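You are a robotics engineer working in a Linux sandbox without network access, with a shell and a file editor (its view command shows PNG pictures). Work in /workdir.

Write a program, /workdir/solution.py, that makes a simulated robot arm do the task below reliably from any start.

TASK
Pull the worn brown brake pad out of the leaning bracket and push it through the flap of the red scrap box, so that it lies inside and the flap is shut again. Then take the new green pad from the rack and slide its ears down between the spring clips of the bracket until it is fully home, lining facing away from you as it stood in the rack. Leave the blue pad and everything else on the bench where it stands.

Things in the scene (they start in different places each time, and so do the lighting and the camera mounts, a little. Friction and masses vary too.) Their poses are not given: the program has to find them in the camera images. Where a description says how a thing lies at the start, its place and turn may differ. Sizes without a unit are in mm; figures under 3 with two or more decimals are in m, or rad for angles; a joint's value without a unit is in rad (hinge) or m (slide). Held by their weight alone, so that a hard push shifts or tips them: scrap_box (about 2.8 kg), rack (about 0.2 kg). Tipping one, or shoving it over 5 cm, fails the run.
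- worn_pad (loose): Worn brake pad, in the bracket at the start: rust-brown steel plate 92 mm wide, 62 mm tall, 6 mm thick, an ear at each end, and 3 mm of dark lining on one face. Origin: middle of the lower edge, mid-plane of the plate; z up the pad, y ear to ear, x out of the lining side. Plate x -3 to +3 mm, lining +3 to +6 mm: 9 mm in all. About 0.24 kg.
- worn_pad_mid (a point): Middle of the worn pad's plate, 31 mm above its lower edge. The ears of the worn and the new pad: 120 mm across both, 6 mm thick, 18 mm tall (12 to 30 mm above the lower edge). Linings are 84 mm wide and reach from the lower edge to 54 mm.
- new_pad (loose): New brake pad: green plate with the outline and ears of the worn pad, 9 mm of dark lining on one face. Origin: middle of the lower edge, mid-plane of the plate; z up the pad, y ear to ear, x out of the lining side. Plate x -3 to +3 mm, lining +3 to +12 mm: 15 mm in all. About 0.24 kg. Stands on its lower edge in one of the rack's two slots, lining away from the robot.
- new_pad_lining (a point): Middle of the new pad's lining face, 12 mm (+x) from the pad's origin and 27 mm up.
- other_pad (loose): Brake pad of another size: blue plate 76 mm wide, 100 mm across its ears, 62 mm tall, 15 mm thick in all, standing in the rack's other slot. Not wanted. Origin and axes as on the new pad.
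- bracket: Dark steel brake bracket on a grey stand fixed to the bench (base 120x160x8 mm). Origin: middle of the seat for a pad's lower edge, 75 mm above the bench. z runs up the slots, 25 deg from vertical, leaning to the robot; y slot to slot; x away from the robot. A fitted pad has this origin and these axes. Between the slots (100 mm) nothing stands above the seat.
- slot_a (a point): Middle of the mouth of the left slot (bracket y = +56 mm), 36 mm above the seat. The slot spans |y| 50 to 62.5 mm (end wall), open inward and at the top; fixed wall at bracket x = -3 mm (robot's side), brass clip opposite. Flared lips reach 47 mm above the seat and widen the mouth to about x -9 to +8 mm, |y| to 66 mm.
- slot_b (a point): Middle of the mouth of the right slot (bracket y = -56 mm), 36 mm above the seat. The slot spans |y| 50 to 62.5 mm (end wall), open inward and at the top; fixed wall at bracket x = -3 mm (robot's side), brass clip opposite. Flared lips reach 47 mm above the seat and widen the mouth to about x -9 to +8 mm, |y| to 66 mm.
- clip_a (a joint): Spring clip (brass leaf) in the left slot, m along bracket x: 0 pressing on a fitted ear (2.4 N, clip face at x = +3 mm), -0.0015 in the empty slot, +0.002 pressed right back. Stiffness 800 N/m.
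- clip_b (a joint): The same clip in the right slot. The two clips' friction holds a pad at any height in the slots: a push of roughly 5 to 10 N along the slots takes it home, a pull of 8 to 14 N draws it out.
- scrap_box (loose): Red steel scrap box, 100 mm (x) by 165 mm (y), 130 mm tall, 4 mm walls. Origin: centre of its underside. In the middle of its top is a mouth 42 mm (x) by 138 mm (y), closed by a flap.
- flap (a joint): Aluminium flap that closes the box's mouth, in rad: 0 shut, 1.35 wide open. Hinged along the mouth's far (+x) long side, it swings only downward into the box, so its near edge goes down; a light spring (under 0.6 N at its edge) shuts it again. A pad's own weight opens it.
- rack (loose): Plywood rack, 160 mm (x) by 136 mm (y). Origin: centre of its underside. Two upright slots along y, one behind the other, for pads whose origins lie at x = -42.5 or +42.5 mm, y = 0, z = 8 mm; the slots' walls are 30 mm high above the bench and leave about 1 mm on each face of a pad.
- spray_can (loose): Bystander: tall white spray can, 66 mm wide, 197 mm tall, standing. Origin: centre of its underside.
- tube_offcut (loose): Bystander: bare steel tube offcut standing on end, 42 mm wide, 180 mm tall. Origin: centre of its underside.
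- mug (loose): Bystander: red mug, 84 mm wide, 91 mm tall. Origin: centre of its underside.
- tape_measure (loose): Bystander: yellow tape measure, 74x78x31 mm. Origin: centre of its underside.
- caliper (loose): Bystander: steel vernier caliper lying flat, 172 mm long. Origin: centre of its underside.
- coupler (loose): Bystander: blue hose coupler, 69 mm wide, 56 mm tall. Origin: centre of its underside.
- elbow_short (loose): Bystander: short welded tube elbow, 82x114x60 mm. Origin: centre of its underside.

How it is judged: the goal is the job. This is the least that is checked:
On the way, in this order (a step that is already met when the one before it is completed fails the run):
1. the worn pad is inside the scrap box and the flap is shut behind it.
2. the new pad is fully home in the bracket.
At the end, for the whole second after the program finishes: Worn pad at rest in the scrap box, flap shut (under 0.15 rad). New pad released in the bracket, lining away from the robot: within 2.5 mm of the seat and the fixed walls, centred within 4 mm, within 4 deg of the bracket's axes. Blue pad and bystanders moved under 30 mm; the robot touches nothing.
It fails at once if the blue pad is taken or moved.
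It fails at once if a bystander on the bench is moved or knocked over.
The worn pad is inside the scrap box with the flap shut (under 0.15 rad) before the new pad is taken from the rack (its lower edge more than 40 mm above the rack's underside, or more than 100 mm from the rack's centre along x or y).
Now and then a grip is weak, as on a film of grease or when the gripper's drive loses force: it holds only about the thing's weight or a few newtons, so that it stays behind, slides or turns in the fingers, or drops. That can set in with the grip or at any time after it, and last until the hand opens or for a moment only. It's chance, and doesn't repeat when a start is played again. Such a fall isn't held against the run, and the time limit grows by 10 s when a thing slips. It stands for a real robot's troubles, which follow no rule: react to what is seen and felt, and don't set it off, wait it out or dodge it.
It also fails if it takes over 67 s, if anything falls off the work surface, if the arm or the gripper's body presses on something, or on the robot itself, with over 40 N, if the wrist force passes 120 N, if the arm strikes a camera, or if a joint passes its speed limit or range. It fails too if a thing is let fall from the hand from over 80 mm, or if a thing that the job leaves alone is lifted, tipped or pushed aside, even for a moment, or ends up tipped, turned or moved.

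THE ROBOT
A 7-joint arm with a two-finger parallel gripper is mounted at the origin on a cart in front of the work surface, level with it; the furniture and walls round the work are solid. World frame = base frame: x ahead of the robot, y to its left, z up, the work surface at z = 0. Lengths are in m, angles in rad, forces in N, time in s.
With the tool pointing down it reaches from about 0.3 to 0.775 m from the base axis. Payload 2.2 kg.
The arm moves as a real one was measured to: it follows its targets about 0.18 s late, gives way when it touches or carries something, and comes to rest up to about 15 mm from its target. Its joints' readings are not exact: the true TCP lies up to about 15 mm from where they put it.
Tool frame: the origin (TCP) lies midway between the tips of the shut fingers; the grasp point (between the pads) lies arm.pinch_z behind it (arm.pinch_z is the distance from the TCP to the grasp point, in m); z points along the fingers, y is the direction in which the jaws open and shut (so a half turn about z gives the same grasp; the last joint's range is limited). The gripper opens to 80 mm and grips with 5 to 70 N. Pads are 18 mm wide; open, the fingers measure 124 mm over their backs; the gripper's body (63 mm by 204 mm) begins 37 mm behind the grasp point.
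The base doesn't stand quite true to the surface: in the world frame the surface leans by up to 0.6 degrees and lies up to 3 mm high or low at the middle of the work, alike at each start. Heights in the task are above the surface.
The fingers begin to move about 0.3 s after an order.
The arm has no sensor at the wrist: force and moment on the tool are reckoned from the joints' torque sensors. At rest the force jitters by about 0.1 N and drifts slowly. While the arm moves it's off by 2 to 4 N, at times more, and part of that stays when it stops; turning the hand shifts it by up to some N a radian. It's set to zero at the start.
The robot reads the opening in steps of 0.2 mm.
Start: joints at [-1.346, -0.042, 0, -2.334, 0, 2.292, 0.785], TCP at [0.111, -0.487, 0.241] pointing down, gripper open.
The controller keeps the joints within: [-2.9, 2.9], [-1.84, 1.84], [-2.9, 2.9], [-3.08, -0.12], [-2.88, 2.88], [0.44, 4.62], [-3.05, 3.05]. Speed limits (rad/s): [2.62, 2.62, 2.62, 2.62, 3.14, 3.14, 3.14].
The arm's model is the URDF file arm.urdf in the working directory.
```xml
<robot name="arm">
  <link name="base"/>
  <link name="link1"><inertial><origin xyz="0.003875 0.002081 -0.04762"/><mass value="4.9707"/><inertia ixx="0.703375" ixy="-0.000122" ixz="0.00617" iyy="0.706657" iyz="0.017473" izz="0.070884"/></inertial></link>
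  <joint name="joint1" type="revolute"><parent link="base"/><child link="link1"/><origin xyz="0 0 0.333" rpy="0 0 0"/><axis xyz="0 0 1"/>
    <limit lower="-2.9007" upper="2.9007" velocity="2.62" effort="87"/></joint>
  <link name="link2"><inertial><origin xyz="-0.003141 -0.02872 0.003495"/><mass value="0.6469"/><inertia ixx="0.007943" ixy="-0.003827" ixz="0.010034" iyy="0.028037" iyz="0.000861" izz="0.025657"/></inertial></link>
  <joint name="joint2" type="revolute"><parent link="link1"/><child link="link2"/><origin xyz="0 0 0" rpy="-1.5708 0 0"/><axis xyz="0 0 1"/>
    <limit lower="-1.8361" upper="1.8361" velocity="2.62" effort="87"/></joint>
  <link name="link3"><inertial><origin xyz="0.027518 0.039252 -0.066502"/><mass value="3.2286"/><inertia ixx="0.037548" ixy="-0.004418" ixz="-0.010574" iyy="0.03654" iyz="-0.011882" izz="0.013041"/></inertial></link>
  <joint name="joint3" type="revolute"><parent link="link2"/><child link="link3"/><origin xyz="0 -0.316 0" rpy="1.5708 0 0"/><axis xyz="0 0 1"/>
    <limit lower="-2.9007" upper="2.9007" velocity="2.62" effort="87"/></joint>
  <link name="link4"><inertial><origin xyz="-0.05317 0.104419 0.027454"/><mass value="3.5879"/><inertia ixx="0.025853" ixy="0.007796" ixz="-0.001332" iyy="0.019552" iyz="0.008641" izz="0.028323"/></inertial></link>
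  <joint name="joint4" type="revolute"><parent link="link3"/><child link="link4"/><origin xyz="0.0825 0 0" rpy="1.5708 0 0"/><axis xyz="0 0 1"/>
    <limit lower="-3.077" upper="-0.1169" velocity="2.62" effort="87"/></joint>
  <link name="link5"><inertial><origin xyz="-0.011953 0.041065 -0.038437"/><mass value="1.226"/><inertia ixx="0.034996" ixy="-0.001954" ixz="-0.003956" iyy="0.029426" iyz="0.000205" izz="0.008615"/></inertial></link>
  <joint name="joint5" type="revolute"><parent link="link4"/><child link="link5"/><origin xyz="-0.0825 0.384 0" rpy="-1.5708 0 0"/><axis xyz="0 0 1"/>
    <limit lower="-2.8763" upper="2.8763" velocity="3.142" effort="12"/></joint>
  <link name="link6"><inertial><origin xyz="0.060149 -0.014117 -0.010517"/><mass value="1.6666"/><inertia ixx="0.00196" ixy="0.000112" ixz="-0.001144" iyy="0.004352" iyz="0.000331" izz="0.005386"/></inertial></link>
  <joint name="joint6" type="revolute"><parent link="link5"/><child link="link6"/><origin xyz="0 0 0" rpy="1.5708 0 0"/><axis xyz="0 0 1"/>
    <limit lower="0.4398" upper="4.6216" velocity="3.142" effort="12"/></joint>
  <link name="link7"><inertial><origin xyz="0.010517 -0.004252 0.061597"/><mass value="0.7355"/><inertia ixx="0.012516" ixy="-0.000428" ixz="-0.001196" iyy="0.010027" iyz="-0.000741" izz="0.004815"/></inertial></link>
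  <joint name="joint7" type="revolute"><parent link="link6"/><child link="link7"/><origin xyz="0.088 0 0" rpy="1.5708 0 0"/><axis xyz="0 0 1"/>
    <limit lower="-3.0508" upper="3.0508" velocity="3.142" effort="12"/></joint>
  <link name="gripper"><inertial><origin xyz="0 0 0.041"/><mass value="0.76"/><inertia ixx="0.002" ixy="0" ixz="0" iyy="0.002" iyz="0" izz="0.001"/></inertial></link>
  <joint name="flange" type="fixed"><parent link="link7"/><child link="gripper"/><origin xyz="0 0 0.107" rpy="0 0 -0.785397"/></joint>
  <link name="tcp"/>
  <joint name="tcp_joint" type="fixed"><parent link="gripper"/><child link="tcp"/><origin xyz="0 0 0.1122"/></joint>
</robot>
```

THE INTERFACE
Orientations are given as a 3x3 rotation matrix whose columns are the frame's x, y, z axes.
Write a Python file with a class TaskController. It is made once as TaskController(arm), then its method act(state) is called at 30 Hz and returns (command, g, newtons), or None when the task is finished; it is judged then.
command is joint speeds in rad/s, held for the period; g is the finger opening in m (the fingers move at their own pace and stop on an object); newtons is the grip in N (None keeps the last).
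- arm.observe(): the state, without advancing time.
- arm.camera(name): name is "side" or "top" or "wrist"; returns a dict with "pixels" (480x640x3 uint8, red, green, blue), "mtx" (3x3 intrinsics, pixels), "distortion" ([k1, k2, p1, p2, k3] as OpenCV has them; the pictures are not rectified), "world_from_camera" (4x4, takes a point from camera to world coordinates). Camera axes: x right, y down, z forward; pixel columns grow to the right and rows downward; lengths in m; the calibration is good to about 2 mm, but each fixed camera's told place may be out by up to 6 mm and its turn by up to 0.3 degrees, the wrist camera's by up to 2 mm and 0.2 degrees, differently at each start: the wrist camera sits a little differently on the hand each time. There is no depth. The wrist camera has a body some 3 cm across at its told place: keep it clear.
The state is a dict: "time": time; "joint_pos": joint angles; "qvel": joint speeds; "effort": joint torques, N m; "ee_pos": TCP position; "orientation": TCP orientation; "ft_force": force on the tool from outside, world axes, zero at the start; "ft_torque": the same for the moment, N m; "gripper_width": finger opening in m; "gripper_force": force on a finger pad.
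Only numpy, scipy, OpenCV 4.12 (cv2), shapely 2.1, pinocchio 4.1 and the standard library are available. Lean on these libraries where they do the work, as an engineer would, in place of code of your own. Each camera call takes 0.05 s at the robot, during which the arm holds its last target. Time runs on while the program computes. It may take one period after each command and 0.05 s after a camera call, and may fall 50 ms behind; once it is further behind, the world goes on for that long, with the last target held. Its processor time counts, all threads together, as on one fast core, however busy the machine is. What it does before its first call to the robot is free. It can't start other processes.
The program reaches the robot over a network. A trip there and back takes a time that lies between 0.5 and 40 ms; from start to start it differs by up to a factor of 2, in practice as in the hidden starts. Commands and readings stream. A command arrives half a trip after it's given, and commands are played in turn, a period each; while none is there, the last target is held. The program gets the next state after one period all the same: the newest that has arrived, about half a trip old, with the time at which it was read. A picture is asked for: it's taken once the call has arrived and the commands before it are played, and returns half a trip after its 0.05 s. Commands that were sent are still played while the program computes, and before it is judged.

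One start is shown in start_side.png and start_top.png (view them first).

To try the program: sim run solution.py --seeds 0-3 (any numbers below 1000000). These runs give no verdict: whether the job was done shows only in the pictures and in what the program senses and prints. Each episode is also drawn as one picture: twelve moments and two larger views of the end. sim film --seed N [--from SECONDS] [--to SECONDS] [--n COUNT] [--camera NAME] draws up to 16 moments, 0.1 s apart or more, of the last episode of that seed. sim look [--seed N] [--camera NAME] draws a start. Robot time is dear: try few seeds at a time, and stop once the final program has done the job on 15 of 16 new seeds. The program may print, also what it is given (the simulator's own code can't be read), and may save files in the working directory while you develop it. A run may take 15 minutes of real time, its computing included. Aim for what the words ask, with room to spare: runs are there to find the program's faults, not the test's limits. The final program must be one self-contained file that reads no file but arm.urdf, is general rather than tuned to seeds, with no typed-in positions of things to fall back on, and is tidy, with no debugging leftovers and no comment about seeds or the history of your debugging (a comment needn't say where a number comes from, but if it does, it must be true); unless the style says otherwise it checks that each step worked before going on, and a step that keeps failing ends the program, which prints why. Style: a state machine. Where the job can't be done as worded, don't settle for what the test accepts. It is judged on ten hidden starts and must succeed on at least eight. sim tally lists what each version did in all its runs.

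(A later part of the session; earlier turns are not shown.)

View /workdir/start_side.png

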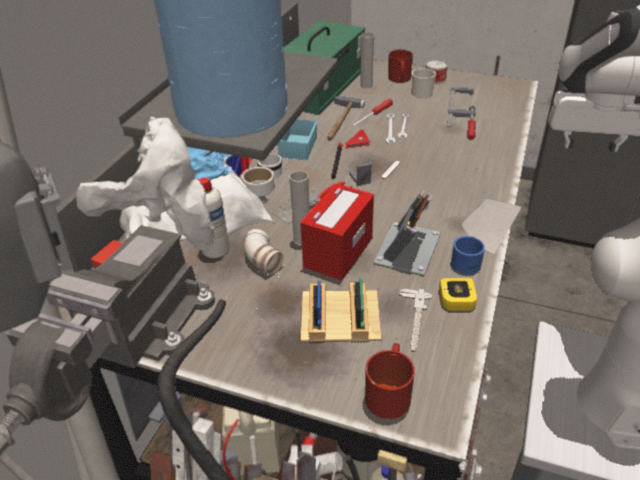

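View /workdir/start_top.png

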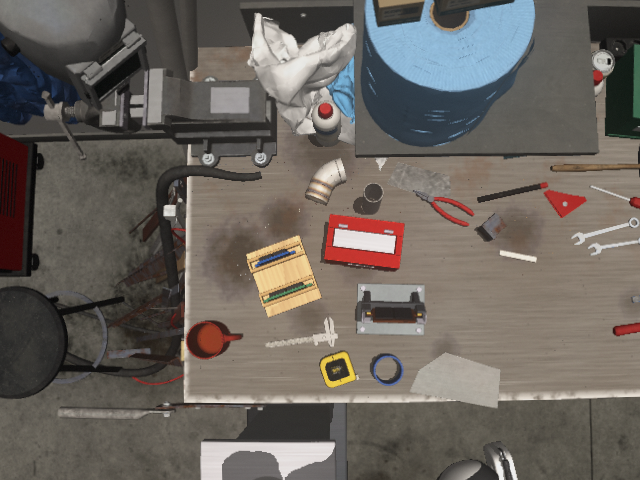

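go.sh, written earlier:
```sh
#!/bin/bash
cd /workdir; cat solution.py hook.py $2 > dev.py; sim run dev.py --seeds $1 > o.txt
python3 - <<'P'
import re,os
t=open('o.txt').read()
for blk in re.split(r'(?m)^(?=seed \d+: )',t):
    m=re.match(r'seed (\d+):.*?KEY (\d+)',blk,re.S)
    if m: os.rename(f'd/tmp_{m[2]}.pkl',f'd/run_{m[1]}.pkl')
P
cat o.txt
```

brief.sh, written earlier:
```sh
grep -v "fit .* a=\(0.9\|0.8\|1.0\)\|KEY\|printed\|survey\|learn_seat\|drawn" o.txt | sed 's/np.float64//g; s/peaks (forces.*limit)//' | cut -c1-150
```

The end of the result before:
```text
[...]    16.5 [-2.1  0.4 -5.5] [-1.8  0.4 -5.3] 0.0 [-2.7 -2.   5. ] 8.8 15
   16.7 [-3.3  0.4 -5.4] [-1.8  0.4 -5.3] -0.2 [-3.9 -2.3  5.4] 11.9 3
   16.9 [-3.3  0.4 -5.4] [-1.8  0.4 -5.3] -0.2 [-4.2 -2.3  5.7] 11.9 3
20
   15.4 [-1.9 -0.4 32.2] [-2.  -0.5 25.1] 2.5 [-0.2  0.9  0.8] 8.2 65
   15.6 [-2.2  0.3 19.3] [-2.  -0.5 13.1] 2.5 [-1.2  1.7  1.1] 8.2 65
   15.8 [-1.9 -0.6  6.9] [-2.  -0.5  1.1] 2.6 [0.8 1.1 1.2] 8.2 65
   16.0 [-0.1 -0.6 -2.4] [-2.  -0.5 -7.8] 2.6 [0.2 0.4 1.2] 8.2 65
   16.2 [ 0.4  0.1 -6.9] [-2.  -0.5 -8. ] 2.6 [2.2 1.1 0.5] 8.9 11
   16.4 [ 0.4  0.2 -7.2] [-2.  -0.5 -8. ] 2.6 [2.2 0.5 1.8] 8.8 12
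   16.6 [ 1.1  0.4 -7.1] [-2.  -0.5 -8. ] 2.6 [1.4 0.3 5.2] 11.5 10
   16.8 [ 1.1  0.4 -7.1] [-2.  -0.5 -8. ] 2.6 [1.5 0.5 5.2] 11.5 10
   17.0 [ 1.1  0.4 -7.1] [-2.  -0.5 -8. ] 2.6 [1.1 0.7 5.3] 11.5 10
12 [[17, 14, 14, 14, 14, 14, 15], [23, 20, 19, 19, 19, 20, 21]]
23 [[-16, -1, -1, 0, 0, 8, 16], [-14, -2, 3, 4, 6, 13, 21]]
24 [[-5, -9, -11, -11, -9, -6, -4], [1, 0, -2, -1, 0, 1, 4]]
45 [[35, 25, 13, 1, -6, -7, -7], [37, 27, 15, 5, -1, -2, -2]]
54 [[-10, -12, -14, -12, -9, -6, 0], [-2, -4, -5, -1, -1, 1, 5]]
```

```bash
cd /workdir; python3 - <<'E'
exec(open('ed.py').read())
sub("def box_drop","# ---------------------------------------------------------------- the job",'''def posting_pose(box, attitude, G, height):
    """The hand's pose with the worn pad (tool at G on it) in line with the mouth, the TCP at a height over it.

    attitude: (pitch, roll) of the pad. The open flap's end stop allows only a little pitch.
    """
    pitch, roll = attitude
    G = pose(rot("x", roll)) @ G
    middle = -.021 * np.sin(roll)            # y midway between the ears
    return box @ pose(rot("y", -pitch), (-.002, 0, BOX_HEIGHT)) @ shift(-G[0, 3], -middle, height - G[2, 3]) @ G


''')
rep("for along in (0, 12, -12)]","for along in (0, 12, -12, 24, -24)]")
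rep('''    def choose_grasp(self, pad, roll, sides, heights, places):
        """The plainest grasp that keeps the hand clear and within reach with the pad at each of the places."""
''','''    def choose_attitude(self, G):
        """The most upright way to post the worn pad that keeps the hand clear. Returns (room, attitude)."""
        best = (-np.inf, 0., None)
        for roll, pitch in itertools.product((0, 10, -10, 20, -20), (0, 5)):
            attitude = np.radians([pitch, roll])
            room = min(clearance(posting_pose(self.box, attitude, G, -POST_DEPTH), self.cylinders, self.solids), CLEARANCE)
            best = max(best, (room * 1e3 - .15 * abs(roll) - .6 * pitch, room, attitude), key=lambda b: b[0])
            if room == CLEARANCE:
                break
        return best[1:]

    def choose_grasp(self, pad, roll, sides, heights, places):
        """The plainest grasp that keeps the hand clear and within reach wherever the pad has to go."""
''')
rep('''            score = min(room, CLEARANCE) * 1e3 - cost
''','''            if pad is WORN:
                room = min(room, self.choose_attitude(G)[0])
            score = min(room, CLEARANCE) * 1e3 - cost
''')
sub("        G = shift(z=-self.worn_grasp.height","        yield self.tick()\n        return self.learn_seat","        self.attitude = self.choose_attitude(self.worn_grasp.on(WORN))[1]\n")
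sub('''            """The pad upright and centred''',"        yield from self.travel(hand_at(.09)","            return posting_pose(self.box, self.attitude, inv(self.in_hand), height)\n\n")
rep("start = inv(self.in_hand)[2, 3] + .012","start = inv(self.in_hand)[2, 3] + .012 + .046 * abs(np.sin(self.attitude[1]))")
rep("axis = box_drop(self.box, self.post_pitch)[:3, 2]","axis = hand_at(1)[:3, 3] - hand_at(0)[:3, 3]")
rep("fall > .077","fall > .078")
rep("((r < 1.25 * g) & (g > 55)).mean() > .93","((r < 1.3 * g) & (g > 45)).mean() > .9")
save()
E
sed -i 's/{msgs\[-1\]\[:40\]}/{np.degrees(c.attitude)} {msgs[-1][:40]}/' t8.py
OMP_NUM_THREADS=1 python3 t8.py > dry.txt; awk '{split($0,a,"clr=");split($0,b,"te=");split($0,c," v="); if (a[2]+0<14|| b[2]+0>7 || c[2]+0>.9 || $0 !~ /\[0. 0.\] done/) print}' dry.txt | cut -c1-190; python3 show.py 20 13 20
```

View /workdir/m.png

```text
20 te=7@24 qmax=[0.18 1.37] T=31.4 v=0.79@1.8j7 clr=9@22.0 lim=0.51 sv=0.061 ikerr=[0.   0.23] [  1.  20. -28.  33.] [ 1. 20.  0. 47.] [0. 0.] done: the worn pad is in the box and the
23 te=6@24 qmax=[0.09 0.55] T=30.6 v=0.79@1.5j1 clr=13@14.2 lim=0.32 sv=0.019 ikerr=[0.   0.06] [ 1.    5.17  0.   33.  ] [ 1.    5.17  0.   47.  ] [ 0. 20.] done: the worn pad is in the box
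24 te=7@27 qmax=[0.07 1.21] T=34.4 v=0.79@5.9j7 clr=15@18.2 lim=0.49 sv=0.037 ikerr=[0.   0.14] [  1.     0.39 -12.    33.  ] [  1.  20. -28.  47.] [ 0. 10.] done: the worn pad is in the box
31 te=6@24 qmax=[0.11 0.93] T=31.5 v=0.79@2.0j7 clr=8@21.4 lim=0.42 sv=0.070 ikerr=[0.   0.13] [ 1.  0.  0. 45.] [ 1.  0.  0. 47.] [0. 0.] done: the worn pad is in the box and the
45 te=7@23 qmax=[0.2  0.31] T=30.3 v=0.79@1.5j1 clr=24@13.8 lim=0.53 sv=0.041 ikerr=[0.   0.05] [ 1.    1.92  0.   33.  ] [ 1.    1.92  0.   47.  ] [  0. -20.] done: the worn pad is in the b
54 te=6@27 qmax=[0.19 1.03] T=34.0 v=0.79@6.1j7 clr=16@16.5 lim=0.22 sv=0.005 ikerr=[0.   0.23] [  1.   -10.59   0.    33.  ] [  1.  20. -28.  47.] [ 0. 10.] done: the worn pad is in the box
62 te=7@24 qmax=[0.14 1.02] T=31.3 v=0.79@1.9j7 clr=10@23.4 lim=0.55 sv=0.057 ikerr=[0.   0.18] [ 1.  0. 24. 33.] [ 1.  0.  0. 47.] [0. 0.] done: the worn pad is in the box and the
```

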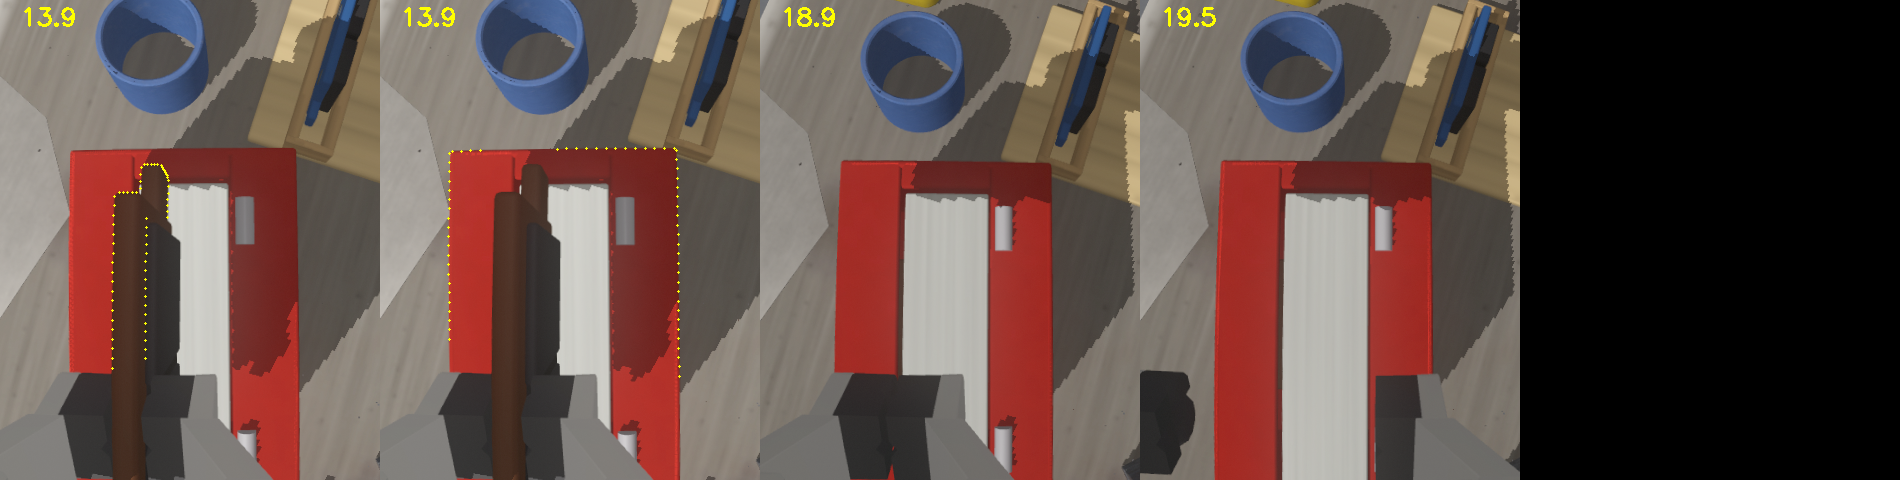

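```bash
cd /workdir; python3 - <<'E'
exec(open('ed.py').read())
sub("def posting_pose","# ---------------------------------------------------------------- the job",'''def posting_pose(box, tilt, G, height):
    """The hand's pose with the worn pad (tool at G on it) in line with the mouth, the TCP at a height over it.

    The pad may be tilted within its own plane. It goes in a little to the near side, away from the flap.
    """
    G = pose(rot("x", tilt)) @ G
    between_ears = -.021 * np.sin(tilt)
    return box @ shift(-.002 - G[0, 3], -between_ears, BOX_HEIGHT + height - G[2, 3]) @ G


''')
sub("    def choose_attitude","    def choose_grasp",'''    def choose_tilt(self, G):
        """The most upright way to post the worn pad that keeps the hand clear. Returns (room, tilt)."""
        options = []
        for tilt in np.radians([0, 10, -10, 20, -20]):
            room = clearance(posting_pose(self.box, tilt, G, -POST_DEPTH), self.cylinders, self.solids)
            if room >= CLEARANCE:
                return room, tilt
            options.append((room, tilt))
        return max(options, key=lambda option: option[0] - .008 * abs(option[1]))

''')
s=s.replace("choose_attitude","choose_tilt").replace("self.attitude[1]","self.tilt").replace("self.attitude","self.tilt")
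rep("axis = hand_at(1)[:3, 3] - hand_at(0)[:3, 3]","axis = self.box[:3, 2]")
sub("    mouth = np.stack(np.meshgrid(np.linspace(-.014","\n\n# ----","""    mouth = apply(box, list(itertools.product(np.linspace(-.014, .014, 8), np.linspace(-.055, .055, 22), [BOX_HEIGHT - .005])))
    eye, uv = view.T[:3, 3], view.project(mouth)
    visible = view.contains(uv) & (first_hit(eye, mouth - eye, view.screens) > 1)
    r, g, _ = channels(sample(view.rgb, uv[None]))
    return visible.mean() > .3 and ((r < 1.3 * g) & (g > 45))[0, visible].mean() > .92
""")
rep("""        keep = ((uv > 6) & (uv < np.array(view.rgb.shape[1::-1]) - 6)).all(1) & ((P""","        keep = view.contains(uv) & ((P")
rep("""

def sample(""","""
    def contains(self, uv):
        return ((uv > 6) & (uv < np.array(self.rgb.shape[1::-1]) - 6)).all(-1)


def sample(""")
save()
E
sed -i 's/c.attitude/c.tilt/' t8.py; ./go.sh 23,24,54,45,10-19 >/dev/null; bash brief.sh | grep -v "s\] [a-z_]*$";  python3 gf.py 23 24 54 45 1{0..9}
```

```text
seed 23: ran (37.68 s, 0.75 s of it while the program computed)
  : {'wrist_N': 31.93, 'joint_speed': 0.53}
          Grasp(side=1, roll=(0.0902379288398911), along=0.0, height=0.033)
          Grasp(side=1, roll=(0.0902379288398911), along=-0.012, height=0.047)
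    [ 14.4 s] letting go 77 mm above the box's floor
    [ 36.3 s] the new pad is off the worn one's place by [ 0.4 -0.2 -0. ] mm and [-0.2 -0.5  0.1] degrees
    [ 36.3 s] done: the worn pad is in the box and the new pad is home
seed 24: ran (38.83 s, 0.76 s of it while the program computed)
  : {'wrist_N': 5.79, 'joint_speed': 0.54}
          Grasp(side=1, roll=(0.006791361992978684), along=-0.012, height=0.033)
          Grasp(side=1, roll=(0.3490658503988659), along=-0.028, height=0.047)
    [ 18.2 s] the worn pad is held up in the mouth
    [ 24.2 s] the worn pad is held up in the mouth
    [ 30.2 s] the worn pad is held up in the mouth
    [ 36.2 s] the worn pad is held up in the mouth
    [ 37.5 s] stopped: post_worn was tried 4 times without getting further
seed 54: ran (39.73 s, 0.87 s of it while the program computed)
  : {'wrist_N': 5.03, 'joint_speed': 0.57}
          Grasp(side=1, roll=(-0.1848630437609801), along=0.0, height=0.033)
          Grasp(side=1, roll=(0.3490658503988659), along=-0.028, height=0.047)
    [ 19.1 s] the worn pad is held up in the mouth
    [ 25.1 s] the worn pad is held up in the mouth
    [ 31.1 s] the worn pad is held up in the mouth
    [ 37.1 s] the worn pad is held up in the mouth
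    [ 38.4 s] stopped: post_worn was tried 4 times without getting further
seed 45: ran (35.87 s, 0.67 s of it while the program computed)
  : {'wrist_N': 32.55, 'joint_speed': 0.52}
          Grasp(side=1, roll=(0.03343738103835515), along=0.0, height=0.033)
          Grasp(side=1, roll=(0.03343738103835515), along=0.0, height=0.047)
    [ 13.9 s] letting go 74 mm above the box's floor
    [ 34.5 s] the new pad is off the worn one's place by [ 0.4 -0.6 -0.2] mm and [ 0.1 -0.7 -0. ] degrees
    [ 34.5 s] done: the worn pad is in the box and the new pad is home
seed 10: ran (37.53 s, 0.82 s of it while the program computed)
  : {'wrist_N': 29.74, 'joint_speed': 0.56}
          Grasp(side=1, roll=(-0.190128613857742), along=0.0, height=0.033)
          Grasp(side=1, roll=(-0.190128613857742), along=0.0, height=0.047)
    [ 15.4 s] letting go 71 mm above the box's floor
    [ 36.2 s] the new pad is off the worn one's place by [-0.  -1.   0.2] mm and [ 0.1 -0.4 -0. ] degrees
    [ 36.2 s] done: the worn pad is in the box and the new pad is home
seed 11: ran (37.38 s, 0.81 s of it while the program computed)
  : {'wrist_N': 32.31, 'joint_speed': 0.52}
          Grasp(side=1, roll=(0.19807924537785174), along=0.0, height=0.039)
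          Grasp(side=1, roll=(0.19807924537785174), along=0.0, height=0.047)
    [ 14.8 s] letting go 71 mm above the box's floor
    [ 36.0 s] the new pad is off the worn one's place by [ 0.2  0.5 -0.5] mm and [ 0.  -0.4 -0. ] degrees
    [ 36.0 s] done: the worn pad is in the box and the new pad is home
seed 12: ran (37.17 s, 0.72 s of it while the program computed)
  : {'wrist_N': 32.0, 'joint_speed': 0.59}
          Grasp(side=1, roll=(-0.1587559404806089), along=0.0, height=0.033)
          Grasp(side=1, roll=(-0.1587559404806089), along=0.0, height=0.047)
    [ 14.8 s] letting go 71 mm above the box's floor
    [ 35.8 s] the new pad is off the worn one's place by [ 0.1 -0.5  0.3] mm and [ 0.2 -0.5 -0.1] degrees
    [ 35.8 s] done: the worn pad is in the box and the new pad is home
seed 13: ran (39.81 s, 0.88 s of it while the program computed)
  : {'wrist_N': 29.81, 'joint_speed': 0.56}
          Grasp(side=1, roll=(-0.18788209662643493), along=0.0, height=0.033)
          Grasp(side=1, roll=(-0.18788209662643493), along=0.0, height=0.047)
    [ 17.7 s] letting go 73 mm above the box's floor
    [ 38.5 s] the new pad is off the worn one's place by [-0.  -0.8  0.3] mm and [ 0.2 -0.4 -0. ] degrees
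    [ 38.5 s] done: the worn pad is in the box and the new pad is home
seed 14: ran (39.48 s, 0.77 s of it while the program computed)
  : {'wrist_N': 32.02, 'joint_speed': 0.62}
          Grasp(side=1, roll=(-0.17596544843606265), along=0.0, height=0.033)
          Grasp(side=1, roll=(-0.17596544843606265), along=0.0, height=0.047)
    [ 15.7 s] letting go 69 mm above the box's floor
    [ 38.1 s] the new pad is off the worn one's place by [-0.1 -0.7  0.1] mm and [ 0.1 -0.3 -0.1] degrees
    [ 38.1 s] done: the worn pad is in the box and the new pad is home
seed 15: ran (34.51 s, 0.6 s of it while the program computed)
  : {'wrist_N': 9.66, 'joint_speed': 0.5}
          Grasp(side=1, roll=(0.08840055142874284), along=0.0, height=0.033)
          Grasp(side=1, roll=(0.08840055142874284), along=0.0, height=0.047)
    [ 15.0 s] the worn pad is held up in the mouth
    [ 20.7 s] the worn pad is held up in the mouth
    [ 26.4 s] the worn pad is held up in the mouth
    [ 32.0 s] the worn pad is held up in the mouth
    [ 33.2 s] stopped: post_worn was tried 4 times without getting further
seed 16: ran (37.04 s, 0.79 s of it while the program computed)
  : {'wrist_N': 26.76, 'joint_speed': 0.56}
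          Grasp(side=1, roll=(0.0), along=0.0, height=0.033)
          Grasp(side=1, roll=(0.0), along=0.0, height=0.047)
    [ 14.9 s] letting go 71 mm above the box's floor
    [ 35.7 s] the new pad is off the worn one's place by [-0.2 -1.1 -0.1] mm and [-0.4 -0.3  0.1] degrees
    [ 35.7 s] done: the worn pad is in the box and the new pad is home
seed 17: ran (36.18 s, 0.81 s of it while the program computed)
  : {'wrist_N': 33.64, 'joint_speed': 0.51}
          Grasp(side=1, roll=(0.053232534512994374), along=0.0, height=0.033)
          Grasp(side=1, roll=(0.053232534512994374), along=0.0, height=0.047)
    [ 14.3 s] letting go 73 mm above the box's floor
    [ 34.8 s] the new pad is off the worn one's place by [ 0.2 -1.  -0.6] mm and [-0.1 -0.8 -0. ] degrees
    [ 34.8 s] done: the worn pad is in the box and the new pad is home
seed 18: ran (38.11 s, 0.81 s of it while the program computed)
  : {'wrist_N': 32.33, 'joint_speed': 0.52}
          Grasp(side=1, roll=(0.20306931519785668), along=0.0, height=0.033)
          Grasp(side=1, roll=(0.20306931519785668), along=0.0, height=0.047)
          fit 10.1 worn pad n=1 a=0.79 [-0.3 -0.2  0.4] [-0.4  0.9  0. ]
    [ 15.7 s] letting go 70 mm above the box's floor
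    [ 36.8 s] the new pad is off the worn one's place by [ 0.4  0.4 -0.4] mm and [-0.1 -0.5  0. ] degrees
    [ 36.8 s] done: the worn pad is in the box and the new pad is home
seed 19: ran (39.93 s, 0.71 s of it while the program computed)
  : {'wrist_N': 31.18, 'joint_speed': 0.55}
          Grasp(side=1, roll=(-0.06526660977106291), along=0.0, height=0.033)
          Grasp(side=1, roll=(-0.06526660977106291), along=0.0, height=0.047)
    [ 17.0 s] letting go 74 mm above the box's floor
    [ 38.6 s] the new pad is off the worn one's place by [ 0.1 -0.7 -0.1] mm and [-0.  -0.6  0. ] degrees
    [ 38.6 s] done: the worn pad is in the box and the new pad is home
14 run
23 7.4:65N/8.3 | 24.6:65N/14.6 32.7:18N/14.9 |
24 11.4:65N/8.5 23.6:69N/8.5 23.7:66N/8.5 23.8:69N/8.5 23.8:69N/8.5 29.7:69N/8.5 29.7:67N/8.5 29.8:69N/8.5 29.9:68N/8.5 35.7:73N/8.5 35.7:67N/8.5
54 12.4:65N/8.5 24.6:69N/8.5 24.7:68N/8.5 30.7:69N/8.5 30.7:68N/8.5
45 7.3:65N/8.5 | 23.3:65N/14.6 30.9:18N/14.9 |
10 7.8:65N/8.3 | 24.7:64N/14.6 32.5:18N/14.9 |
11 7.8:65N/8.3 | 24.8:65N/14.6 32.4:18N/14.9 |
12 8.3:65N/8.3 | 24.2:65N/14.6 31.9:18N/14.9 |
13 7.8:65N/8.3 14.8:70N/8.2 14.8:69N/8.2 14.9:69N/8.2 15.1:69N/8.2 | 27.0:65N/14.6 27.1:62N/14.6 27.1:57N/14.6 34.0:65N/14.6 34.8:18N/14.9 |
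14 9.0:65N/8.3 | 25.6:65N/14.6 33.8:18N/14.9 |
15 7.2:65N/8.3 14.6:73N/8.3 14.7:67N/8.3 20.3:70N/8.3 20.4:67N/8.3 20.6:69N/8.3 20.8:67N/8.3 26.0:72N/8.3 26.0:67N/8.3 26.3:69N/8.3 26.5:67N/8.3 31.7:74N/8.3 31.7:67N/8.3 31.9:69N/8.3 32.0:69N/8.3
16 8.4:65N/8.3 | 24.3:65N/14.6 32.0:18N/14.9 |
17 7.5:65N/8.3 14.1:74N/8.3 14.1:67N/8.3 | 23.6:65N/14.6 31.1:18N/14.9 |
18 7.8:65N/8.2 | 25.1:65N/14.6 33.1:18N/14.9 |
19 7.6:65N/8.3 14.0:69N/8.3 14.1:65N/8.3 | 26.8:65N/14.6 34.8:18N/14.9 |
```

```bash
cd /workdir; cat > t14.py <<'E'
from solution import *
import pickle,sys
np.set_printoptions(precision=1,suppress=True,linewidth=200)
for s in sys.argv[1:]:
    L=pickle.load(open(f'd/run_{s}.pkl','rb'));fs=[f for f in L['fits'] if f['name']=='scrap box'];f=fs[0];B=f['T']@shift(z=.13)
    g=[f for f in L['fits'] if f['name']=='worn pad' and f['doubt'][0]==1.2][-1];bias=gap(g['guess']@shift(z=.05),g['T']@shift(z=.05))[0][0]
    log=[l for l in L['log'] if f['t']+.7<l['time']<f['t']+3.3];Z=[(inv(B)@pose(l['orientation'],l['ee_pos']))[:3,3]*1e3 for l in log]
    i=int(np.argmin([z[2] if l['g']==0 else 99 for z,l in zip(Z,log)]));j=min(i+14,len(log)-1);F=lambda k:(log[k]['ft_force']-log[i-20]['ft_force'])@B[:3,:3]
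    F0,F1=L['fits'][0],L['fits'][1]
    print(s,'bias %.1f'%bias,'at',Z[i],'xcam %.1f'%(Z[i][0]+bias),'F',F(i),'| open',Z[j],F(j),'w %.1f'%(max(l['gripper_width'] for l in log)*1e3),'box',f['T'][:2,3]*1e3)
E
python3 t14.py 0 1 2 3 4 5 6 7 9 10 11 12 13 14 15 16 17 18 19 22 23 24 54 45 62 71 31
```

```text
0 bias 0.2 at [-1.4 -0.3 -8.9] xcam -1.2 F [-1.1 -0.1 -0.8] | open [-1.4 -0.2 -9.2] [ 2.6 -1.2 -1.4] w 11.6 box [ 532.8 -230.6]
1 bias -1.5 at [-1.  -1.5 -6.4] xcam -2.5 F [ 0.2 -0.   0.1] | open [-0.6 -1.2 -7.6] [ 4.9 -1.5 -1.8] w 11.8 box [ 486.  -122.6]
2 bias 0.0 at [-1.7 -1.  -7.3] xcam -1.7 F [-1.  -0.1  0.4] | open [-2.8 -0.8 -7.9] [-2.6 -2.9  3.9] w 11.5 box [ 594.5 -139.2]
3 bias -0.1 at [-1.5 -0.6 -8. ] xcam -1.6 F [-1.2  0.3 -1.2] | open [-1.4 -0.5 -9.2] [ 2.6 -0.1 -2.1] w 11.6 box [ 450.2 -378.9]
4 bias -0.3 at [-1.7  0.  -7.6] xcam -2.0 F [-0.3  1.2 -0.4] | open [-1.5  0.2 -8. ] [0.8 1.7 5.4] w 10.7 box [ 521.3 -369.6]
5 bias 0.2 at [-2.3  0.4 -6.6] xcam -2.2 F [-2.7 -0.3  3.4] | open [-3.4  0.4 -6.7] [-4.7 -0.8  5.7] w 11.8 box [628.9  86.3]
6 bias 0.2 at [-1.5 -0.8 -6.7] xcam -1.3 F [-2.4 -0.7  1.1] | open [-3.  -0.9 -6.8] [-5.2 -0.7  2.8] w 11.9 box [556.4  50.9]
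7 bias -0.8 at [-1.2 -0.1 -7.6] xcam -2.0 F [ 3.  -0.9 -0.5] | open [-0.5  0.3 -8.5] [ 4.  -1.  -2.4] w 11.6 box [ 521.  -458.7]
9 bias -0.1 at [-1.1 -0.  -8.3] xcam -1.3 F [-1.   0.2  0.7] | open [-1.8 -0.  -8.8] [ 3.5 -1.1 -1.6] w 11.6 box [ 590.1 -168.3]
10 bias -1.3 at [-1.5 -1.1 -7.6] xcam -2.8 F [ 1.  -1.  -1.6] | open [-1.  -1.  -8.8] [ 3.8 -1.2 -2.7] w 11.3 box [ 556.  -105.3]
11 bias 0.2 at [-2.2 -0.7 -7.5] xcam -2.0 F [-0.3  0.4  1.4] | open [-1.9 -0.5 -7.7] [ 1.2 -1.3  1.7] w 10.4 box [ 469.2 -492.9]
12 bias -0.3 at [-1.4  1.  -8.4] xcam -1.7 F [-0.3 -0.2  0.1] | open [-2.   0.9 -9.1] [ 3.  -1.7 -2.8] w 11.8 box [ 609.9 -236.2]
13 bias 0.5 at [-1.6  0.6 -6.3] xcam -1.1 F [-4.   0.4  4.5] | open [-1.7  0.6 -6.2] [-3.7  0.6  4.2] w 8.3 box [ 548.2 -147.6]
14 bias 0.2 at [-1.6 -1.1 -8.4] xcam -1.4 F [-0.1  0.  -1.1] | open [-0.8 -0.7 -9.3] [ 3.4 -1.5 -2.4] w 11.5 box [ 422.8 -427.9]
15 bias -1.9 at [-1.7  0.5 -1.1] xcam -3.6 F [-3.2  4.  18.2] | open [-1.6  0.5 -0.5] [-0.9  1.4  4. ] w 8.3 box [ 436.5 -500.7]
16 bias -0.9 at [-1.3  0.2 -8.3] xcam -2.2 F [-0.5 -0.2  1.1] | open [-1.2  0.2 -9. ] [ 3.5 -1.1  0.4] w 11.3 box [ 608.  -176.1]
17 bias -0.7 at [-1.5 -0.7 -5.9] xcam -2.1 F [ 3.  -0.   1.3] | open [-0.5  0.1 -7.9] [ 4.1 -0.8 -0. ] w 11.6 box [ 444.4 -441.3]
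18 bias 0.2 at [-1.9 -0.2 -7.6] xcam -1.6 F [ 0.9 -0.2 -1. ] | open [-0.8  0.3 -8.5] [ 4.6 -1.8 -1.1] w 11.6 box [ 473.1 -402. ]
19 bias -1.2 at [-0.6 -0.2 -6.5] xcam -1.8 F [ 0.1 -0.2  1. ] | open [-0.6 -0.2 -6.5] [ 0.1 -0.2  1. ] w 8.3 box [ 488.3 -478.2]
22 bias -0.2 at [-1.9 -1.4 -6.9] xcam -2.1 F [-0.4  1.3 -0.1] | open [-2.6 -1.3 -7.4] [-5.2  0.9  9.7] w 11.1 box [636.4  86.3]
23 bias -0.1 at [ -2.1 -21.4  -8.7] xcam -2.2 F [-1.3  1.1  1.9] | open [ -2.1 -21.4  -8.8] [1.9 0.7 1.9] w 11.0 box [ 681.4 -178.1]
24 bias -1.8 at [ -1.1 -32.   -4.3] xcam -2.9 F [ 1.8 -0.5  5. ] | open [ -1.  -31.1  21.5] [ 2.  -0.9 -0. ] w 8.5 box [ 632.3 -244.4]
54 bias -1.3 at [ -1.4 -31.8  -5.2] xcam -2.6 F [ 0.3 -1.2  3.1] | open [ -0.6 -31.2  14.4] [-0.8  0.8 -0.1] w 8.5 box [660.  -68.7]
45 bias -0.7 at [-2.2  9.4 -8.4] xcam -2.9 F [0.4 1.  0.1] | open [-1.9  9.5 -8.7] [ 2.4  0.9 -0.2] w 11.5 box [ 626.9 -254.7]
62 bias 0.7 at [-2.2 -1.2 -7.7] xcam -1.5 F [-2.4  0.6  1.7] | open [-2.7 -1.4 -8.4] [-3.3  1.3  4.2] w 11.8 box [666.9  50.7]
71 bias -0.6 at [-1.2 -1.1 -8.2] xcam -1.9 F [-0.4 -1.4  0.3] | open [-1.2 -1.  -8.8] [ 3.3 -1.8 -0.7] w 11.3 box [ 440.3 -462.9]
31 bias 0.8 at [-1.8  0.4 -5.3] xcam -1.0 F [-2.1 -0.8  3.1] | open [-3.2  0.4 -5.3] [-4.3 -0.9  4.9] w 11.9 box [ 540.9 -115.7]
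```

```bash
cd /workdir; python3 - <<'E'
exec(open('ed.py').read())
rep("""    The pad may be tilted within its own plane. It goes in a little to the near side, away from the flap.
""","""    The pad may be tilted within its own plane. The open flap takes up a little of the mouth's far side.
""")
rep("shift(-.002 - G[0, 3],","shift(-.001 - WORN.middle,")
rep("""            room = clearance(posting_pose""","""            if (rot("x", tilt) @ G[:3, 3])[2] < .044:        # the pad would hang too high over the box's floor
                continue
            room = clearance(posting_pose""")
sub("    def post_worn","    def check_box",'''    def posting(self, height, sideways=0.):
        return posting_pose(self.box @ shift(x=sideways), self.tilt, inv(self.in_hand), height)

    def sight_box(self, doubt, search):
        """Refine the box's pose, looking past the held pad. Returns whether the box was recognised."""
        pad = placed(self.hand @ self.in_hand, [block(-4, 7, -62, 62, -2, 63)])
        seen, agreement = fit(BOX, self.look(pad), self.box, doubt, search=search)
        if agreement > .55:
            self.box = seen
        return agreement > .55

    def carry_worn(self):
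        yield from self.travel(self.posting(.09), self.posting(.04))
        yield from self.settle(.003)
        if self.check_grip() is None:
            return self.find_fallen
        return self.post_worn if self.sight_box((10, 10, 8, 1, 1, 4), 66) else self.carry_worn

    def post_worn(self):
        """Push the worn pad through the flap until the fingertips are just in the mouth."""
        start, pause = inv(self.in_hand)[2, 3] + .012 + .046 * abs(np.sin(self.tilt)), .012
        yield from self.move(self.posting(start))
        yield from self.settle(.002)
        made = yield from self.stroke(-UP, start - pause, .07, 1)
        if made > start - pause - .004:
            yield from self.settle(.002, .3)
            self.sight_box((2, 2, 1.5, .5, .5, .5), 0)
            for sideways in (0, .002, -.002):         # the fingertips only just fit the mouth
                yield from self.move(self.posting(pause, sideways))
                yield from self.settle(.0007, .3)
                yield from self.stroke(-UP, pause + POST_DEPTH, .04, 1)
                if not self.holding():
                    return self.leave_box
                fall = (inv(self.box) @ self.hand @ self.in_hand)[2, 3] - BOX_FLOOR
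                if fall < .077:
                    self.say(f"letting go {fall * 1e3:.0f} mm above the box's floor")
                    return self.leave_box
        self.say("the worn pad is held up in the mouth")
        yield from self.stroke(UP, max(self.posting(start)[2, 3] - self.hand[2, 3], .001), .06, 3)
        return self.carry_worn

    def leave_box(self):
        """There is little room in the mouth: open only a crack, and shut the fingers again to draw them out."""
        self.squeeze = 10
        yield from self.let_go(WORN.thickness + .0025)
        yield from self.wait(.2, stiff=False)
        self.opening = .002
        yield from self.wait(.5, stiff=False)
        if self.state["gripper_width"] > .005:
            self.say("the worn pad has not dropped")
            return self.leave_box
        if (yield from self.stroke(UP, .025, .07, 3)) < .02:
            raise Failure("the fingers are caught in the box's mouth")
        self.opening, self.squeeze = JAWS_OPEN, GRIP_FORCE
        yield from self.move(self.posting(.1))
        return self.check_box

''')
rep("""            return self.sight_worn
        return self.post_worn""","""            return self.sight_worn
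        return self.carry_worn""")
rep("""        if (yield from self.stroke(UP, .025, .07, 3)) < .02:
            raise Failure("the fingers are caught in the box's mouth")
""","""        if (yield from self.stroke(UP, .025, .07, 3)) < .02:
            raise Failure("the fingers are caught in the box's mouth")
""")
save()
E
OMP_NUM_THREADS=1 python3 t8.py > dry.txt; awk '{split($0,a,"clr=");split($0,b,"te=");split($0,c," v="); if (a[2]+0<14|| b[2]+0>7 || c[2]+0>.9 || $0 !~ / 0.0 done/) print}' dry.txt | cut -c1-190; ./go.sh 15,24,54,13,25-32 >/dev/null; bash brief.sh | grep -v "s\] [a-z_]*$";  python3 gf.py 15 24 54 13 {25..32}; grep "scrap box" o.txt
```

```text
20 te=7@25 qmax=[0.18 1.37] T=32.4 v=0.79@1.8j7 clr=9@22.9 lim=0.51 sv=0.061 ikerr=[0.   0.23] [  1.  20. -28.  33.] [ 1. 20.  0. 47.] 0.0 done: the worn pad is in the box and the
23 te=38@5 qmax=[0.75 0.62] T=32.5 v=2.18@8.2j1 clr=16@16.1 lim=0.32 sv=0.019 ikerr=[0.02 0.96] [ 1.    5.17  0.   33.  ] [  1.  12. -12.  47.] 10.0 done: the worn pad is in the box and the
24 te=7@28 qmax=[0.08 1.24] T=35.4 v=0.79@6.0j7 clr=11@19.1 lim=0.49 sv=0.037 ikerr=[0.   0.09] [  1.     0.39 -12.    33.  ] [  1.  28. -30.  47.] 0.0 done: the worn pad is in the box and t
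31 te=6@25 qmax=[0.11 0.93] T=32.4 v=0.79@2.0j7 clr=8@22.3 lim=0.42 sv=0.070 ikerr=[0.   0.13] [ 1.  0.  0. 45.] [ 1.  0.  0. 47.] 0.0 done: the worn pad is in the box and the
45 te=7@24 qmax=[0.2  0.31] T=31.2 v=0.79@1.5j1 clr=24@14.8 lim=0.53 sv=0.041 ikerr=[0.   0.05] [ 1.    1.92  0.   33.  ] [ 1.    1.92  0.   47.  ] -20.0 done: the worn pad is in the box and
62 te=7@25 qmax=[0.14 1.02] T=32.3 v=0.79@1.9j7 clr=10@24.3 lim=0.55 sv=0.057 ikerr=[0.   0.18] [ 1.  0. 24. 33.] [ 1.  0.  0. 47.] 0.0 done: the worn pad is in the box and the
seed 15: ran (37.6 s, 0.82 s of it while the program computed)
  : {'wrist_N': 29.2, 'joint_speed': 0.55}
          Grasp(side=1, roll=(0.08840055142874284), along=0.0, height=0.033)
          Grasp(side=1, roll=(0.08840055142874284), along=0.0, height=0.047)
    [ 16.1 s] letting go 72 mm above the box's floor
    [ 36.2 s] the new pad is off the worn one's place by [ 0.3  0.1 -0.1] mm and [-0.2 -0.3  0.1] degrees
    [ 36.2 s] done: the worn pad is in the box and the new pad is home
seed 24: ran (41.46 s, 0.82 s of it while the program computed)
  : {'wrist_N': 30.55, 'joint_speed': 0.56}
          Grasp(side=1, roll=(0.006791361992978684), along=-0.012, height=0.033)
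          Grasp(side=1, roll=(0.4886921905584123), along=-0.03, height=0.047)
    [ 19.6 s] letting go 73 mm above the box's floor
    [ 40.1 s] the new pad is off the worn one's place by [ 0.2 -1.2  0.5] mm and [ 0.4 -0.7 -0.2] degrees
    [ 40.1 s] done: the worn pad is in the box and the new pad is home
seed 54: ran (49.0 s, 0.93 s of it while the program computed)
  : {'wrist_N': 30.64, 'joint_speed': 0.6}
          Grasp(side=1, roll=(-0.1848630437609801), along=0.0, height=0.033)
          Grasp(side=1, roll=(0.4886921905584123), along=-0.03, height=0.047)
    [ 12.8 s] the worn pad has slid 7 mm in the fingers
    [ 26.4 s] letting go 73 mm above the box's floor
    [ 47.6 s] the new pad is off the worn one's place by [ 0.5 -0.5  0.3] mm and [ 0.2 -0.6 -0.1] degrees
    [ 47.6 s] done: the worn pad is in the box and the new pad is home
seed 13: ran (38.75 s, 0.77 s of it while the program computed)
  : {'wrist_N': 29.63, 'joint_speed': 0.56}
          Grasp(side=1, roll=(-0.18788209662643493), along=0.0, height=0.033)
          Grasp(side=1, roll=(-0.18788209662643493), along=0.0, height=0.047)
    [ 16.1 s] letting go 71 mm above the box's floor
    [ 37.4 s] the new pad is off the worn one's place by [ 0.1 -1.2  0.4] mm and [ 0.1 -0.4 -0.1] degrees
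    [ 37.4 s] done: the worn pad is in the box and the new pad is home
seed 25: ran (37.13 s, 0.69 s of it while the program computed)
  : {'wrist_N': 29.3, 'joint_speed': 0.56}
          Grasp(side=1, roll=(-0.1821096765474244), along=0.0, height=0.033)
          Grasp(side=1, roll=(-0.1821096765474244), along=0.0, height=0.047)
    [ 15.6 s] letting go 71 mm above the box's floor
    [ 35.8 s] the new pad is off the worn one's place by [ 0.4 -0.9  0.6] mm and [ 0.3 -0.6 -0.1] degrees
    [ 35.8 s] done: the worn pad is in the box and the new pad is home
seed 26: ran (38.6 s, 0.71 s of it while the program computed)
  : {'wrist_N': 31.34, 'joint_speed': 0.56}
          Grasp(side=1, roll=(-0.16956780757574735), along=0.0, height=0.033)
          Grasp(side=1, roll=(-0.16956780757574735), along=0.0, height=0.047)
    [ 16.1 s] letting go 71 mm above the box's floor
    [ 37.2 s] the new pad is off the worn one's place by [-0.1 -1.4  0. ] mm and [ 0.2 -0.6 -0.1] degrees
    [ 37.2 s] done: the worn pad is in the box and the new pad is home
seed 27: ran (38.24 s, 0.76 s of it while the program computed)
  : {'wrist_N': 33.98, 'joint_speed': 0.52}
          Grasp(side=1, roll=(0.11417641234110794), along=0.0, height=0.033)
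          Grasp(side=1, roll=(0.11417641234110794), along=0.0, height=0.047)
    [ 16.2 s] letting go 73 mm above the box's floor
    [ 36.9 s] the new pad is off the worn one's place by [ 0.4 -0.6 -0.1] mm and [-0.1 -0.6  0.1] degrees
    [ 36.9 s] done: the worn pad is in the box and the new pad is home
seed 28: ran (40.11 s, 0.82 s of it while the program computed)
  : {'wrist_N': 31.35, 'joint_speed': 0.55}
          Grasp(side=1, roll=(-0.024393641995511816), along=0.0, height=0.033)
          Grasp(side=1, roll=(-0.024393641995511816), along=0.0, height=0.047)
    [ 16.8 s] letting go 72 mm above the box's floor
    [ 38.7 s] the new pad is off the worn one's place by [ 0.2 -0.3  0.2] mm and [ 0.  -0.7 -0. ] degrees
    [ 38.7 s] done: the worn pad is in the box and the new pad is home
seed 29: ran (37.53 s, 0.75 s of it while the program computed)
  : {'wrist_N': 31.58, 'joint_speed': 0.52}
          Grasp(side=1, roll=(0.07808653536878797), along=0.0, height=0.033)
          Grasp(side=1, roll=(0.07808653536878797), along=0.0, height=0.047)
    [ 15.5 s] letting go 72 mm above the box's floor
    [ 36.2 s] the new pad is off the worn one's place by [ 0.1 -0.7 -0.6] mm and [-0.1 -0.7 -0. ] degrees
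    [ 36.2 s] done: the worn pad is in the box and the new pad is home
seed 30: ran (38.54 s, 0.81 s of it while the program computed)
  : {'wrist_N': 27.24, 'joint_speed': 0.56}
          Grasp(side=1, roll=(0.0), along=0.0, height=0.033)
          Grasp(side=1, roll=(0.0), along=0.0, height=0.047)
    [ 16.9 s] letting go 73 mm above the box's floor
    [ 37.2 s] the new pad is off the worn one's place by [-0.2 -1.2  0.1] mm and [-0.4 -0.   0.1] degrees
    [ 37.2 s] done: the worn pad is in the box and the new pad is home
seed 31: ran (39.29 s, 0.93 s of it while the program computed)
  : {'wrist_N': 29.4, 'joint_speed': 0.56}
          Grasp(side=1, roll=(0.0), along=0.0, height=0.045)
          Grasp(side=1, roll=(0.0), along=0.0, height=0.047)
    [ 16.9 s] letting go 73 mm above the box's floor
          fit 26.0 new pad n=1 a=0.78 [ 0.6  0.8 -1.1] [0.6 0.1 0. ]
    [ 31.3 s] the new pad has slid 5 mm in the fingers
    [ 37.9 s] the new pad is off the worn one's place by [-0.5 -0.8 -0.2] mm and [-0.3 -0.4  0.1] degrees
    [ 37.9 s] done: the worn pad is in the box and the new pad is home
seed 32: ran (41.44 s, 0.71 s of it while the program computed)
  : {'wrist_N': 30.45, 'joint_speed': 0.56}
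          Grasp(side=1, roll=(0.03547556156607968), along=0.0, height=0.033)
          Grasp(side=1, roll=(0.03547556156607968), along=0.0, height=0.047)
    [ 16.9 s] letting go 72 mm above the box's floor
    [ 31.9 s] the new pad has slid 4 mm in the fingers
    [ 35.6 s] the new pad has slid 6 mm in the fingers
    [ 40.1 s] the new pad is off the worn one's place by [ 0.2 -2.1 -0.2] mm and [ 0.1 -0.6 -0.1] degrees
    [ 40.1 s] done: the worn pad is in the box and the new pad is home
12 run
15 7.5:65N/8.3 | 25.3:64N/14.6 32.6:18N/14.9 |
24 11.6:65N/8.5 | 28.9:64N/14.8 36.4:18N/14.9 |
54 12.5:65N/8.5 12.6:56N/8.5 | 18.7:65N/8.5 | 35.9:64N/14.6 43.7:18N/14.9 |
13 7.6:65N/8.3 | 25.4:65N/14.6 33.7:18N/14.9 |
25 7.7:65N/8.3 14.2:37N/8.5 14.3:21N/8.6 14.3:65N/8.0 | 24.7:64N/14.6 32.1:18N/14.9 |
26 7.5:65N/8.3 8.2:62N/8.3 | 25.8:65N/14.6 33.6:18N/14.9 |
27 7.7:65N/8.3 | 25.5:65N/14.6 33.2:18N/14.9 |
28 8.5:65N/8.5 | 26.5:65N/14.6 34.4:18N/14.9 |
29 7.5:65N/8.3 | 24.7:65N/14.6 32.5:18N/14.9 |
30 8.6:65N/8.5 | 26.4:65N/14.6 33.5:18N/14.9 |
31 8.6:65N/8.3 | 26.0:65N/14.4 27.5:32N/14.8 27.5:23N/14.8 27.6:65N/14.1 34.4:18N/14.8 |
32 8.8:65N/8.3 | 26.2:64N/14.6 35.7:18N/14.9 |
          fit 12.9 scrap box n=1 a=1.00 [ -1.5 -18.1   5.8] [-1.  0.  1.]
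          fit 14.8 scrap box n=1 a=1.00 [0.6 1.8 0. ] [-0.6  0.   0.2]
          fit 15.8 scrap box n=1 a=1.00 [  8.8 -16.9  -3. ] [ 0.1  0.1 -0.2]
          fit 17.7 scrap box n=1 a=0.89 [-1.5  0.   3.3] [-0.6  0.1  0. ]
          fit 22.9 scrap box n=1 a=1.00 [-0.5 -6.5  0.5] [-0.6 -0.3 -0.6]
          fit 24.8 scrap box n=1 a=1.00 [-0.9  1.6  0.2] [-0.4 -0.   0.2]
          fit 12.6 scrap box n=1 a=1.00 [ 6.8 -9.2  6.2] [-0.5 -0.7  1.6]
          fit 14.5 scrap box n=1 a=1.00 [-1.5  2.2 -0.3] [-0.1 -0.1  0.2]
          fit 11.9 scrap box n=1 a=1.00 [ 9.5 -7.3  5.6] [-0.8 -0.3  0.2]
          fit 14.0 scrap box n=1 a=1.00 [-0.5  2.4 -0.6] [-0.1 -0.1  0.1]
          fit 12.6 scrap box n=1 a=1.00 [ 12.6 -17.2   6.7] [-1.4 -0.3  1.2]
          fit 14.5 scrap box n=1 a=1.00 [-0.1  2.8 -0.4] [-0.2 -0.   0.1]
          fit 12.8 scrap box n=1 a=1.00 [ 5.6 -7.   3.6] [-0.7  0.   0.6]
          fit 14.7 scrap box n=1 a=1.00 [-0.9  1.9 -0. ] [-0.3 -0.2  0.2]
          fit 13.3 scrap box n=1 a=0.99 [ -4.  -20.9   4.8] [-1.4  0.3  0.9]
          fit 15.2 scrap box n=1 a=0.96 [ 0.7  2.5 -0.2] [-0.2  0.   0.3]
          fit 12.3 scrap box n=1 a=1.00 [  6.8 -11.4   3.5] [-0.1  0.1 -0.2]
          fit 14.2 scrap box n=1 a=1.00 [-0.6  1.4  0.9] [-0.6 -0.1  0.1]
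          fit 13.4 scrap box n=1 a=1.00 [13.8  1.   5.2] [-0.6 -0.3  0.6]
          fit 15.4 scrap box n=1 a=1.00 [-1.3  1.5 -0.5] [ 0.1 -0.1  0.2]
          fit 13.8 scrap box n=1 a=1.00 [  3.3 -10.4   4.3] [-0.6  0.1  1.4]
          fit 15.7 scrap box n=1 a=1.00 [-1.2  2.  -0.2] [-0.2 -0.2  0.2]
          fit 13.4 scrap box n=1 a=1.00 [ -3.1 -25.1   6.3] [-1.7  0.1  0.2]
          fit 15.4 scrap box n=1 a=1.00 [ 0.9  2.4 -0.3] [-0.1  0.   0.2]
```

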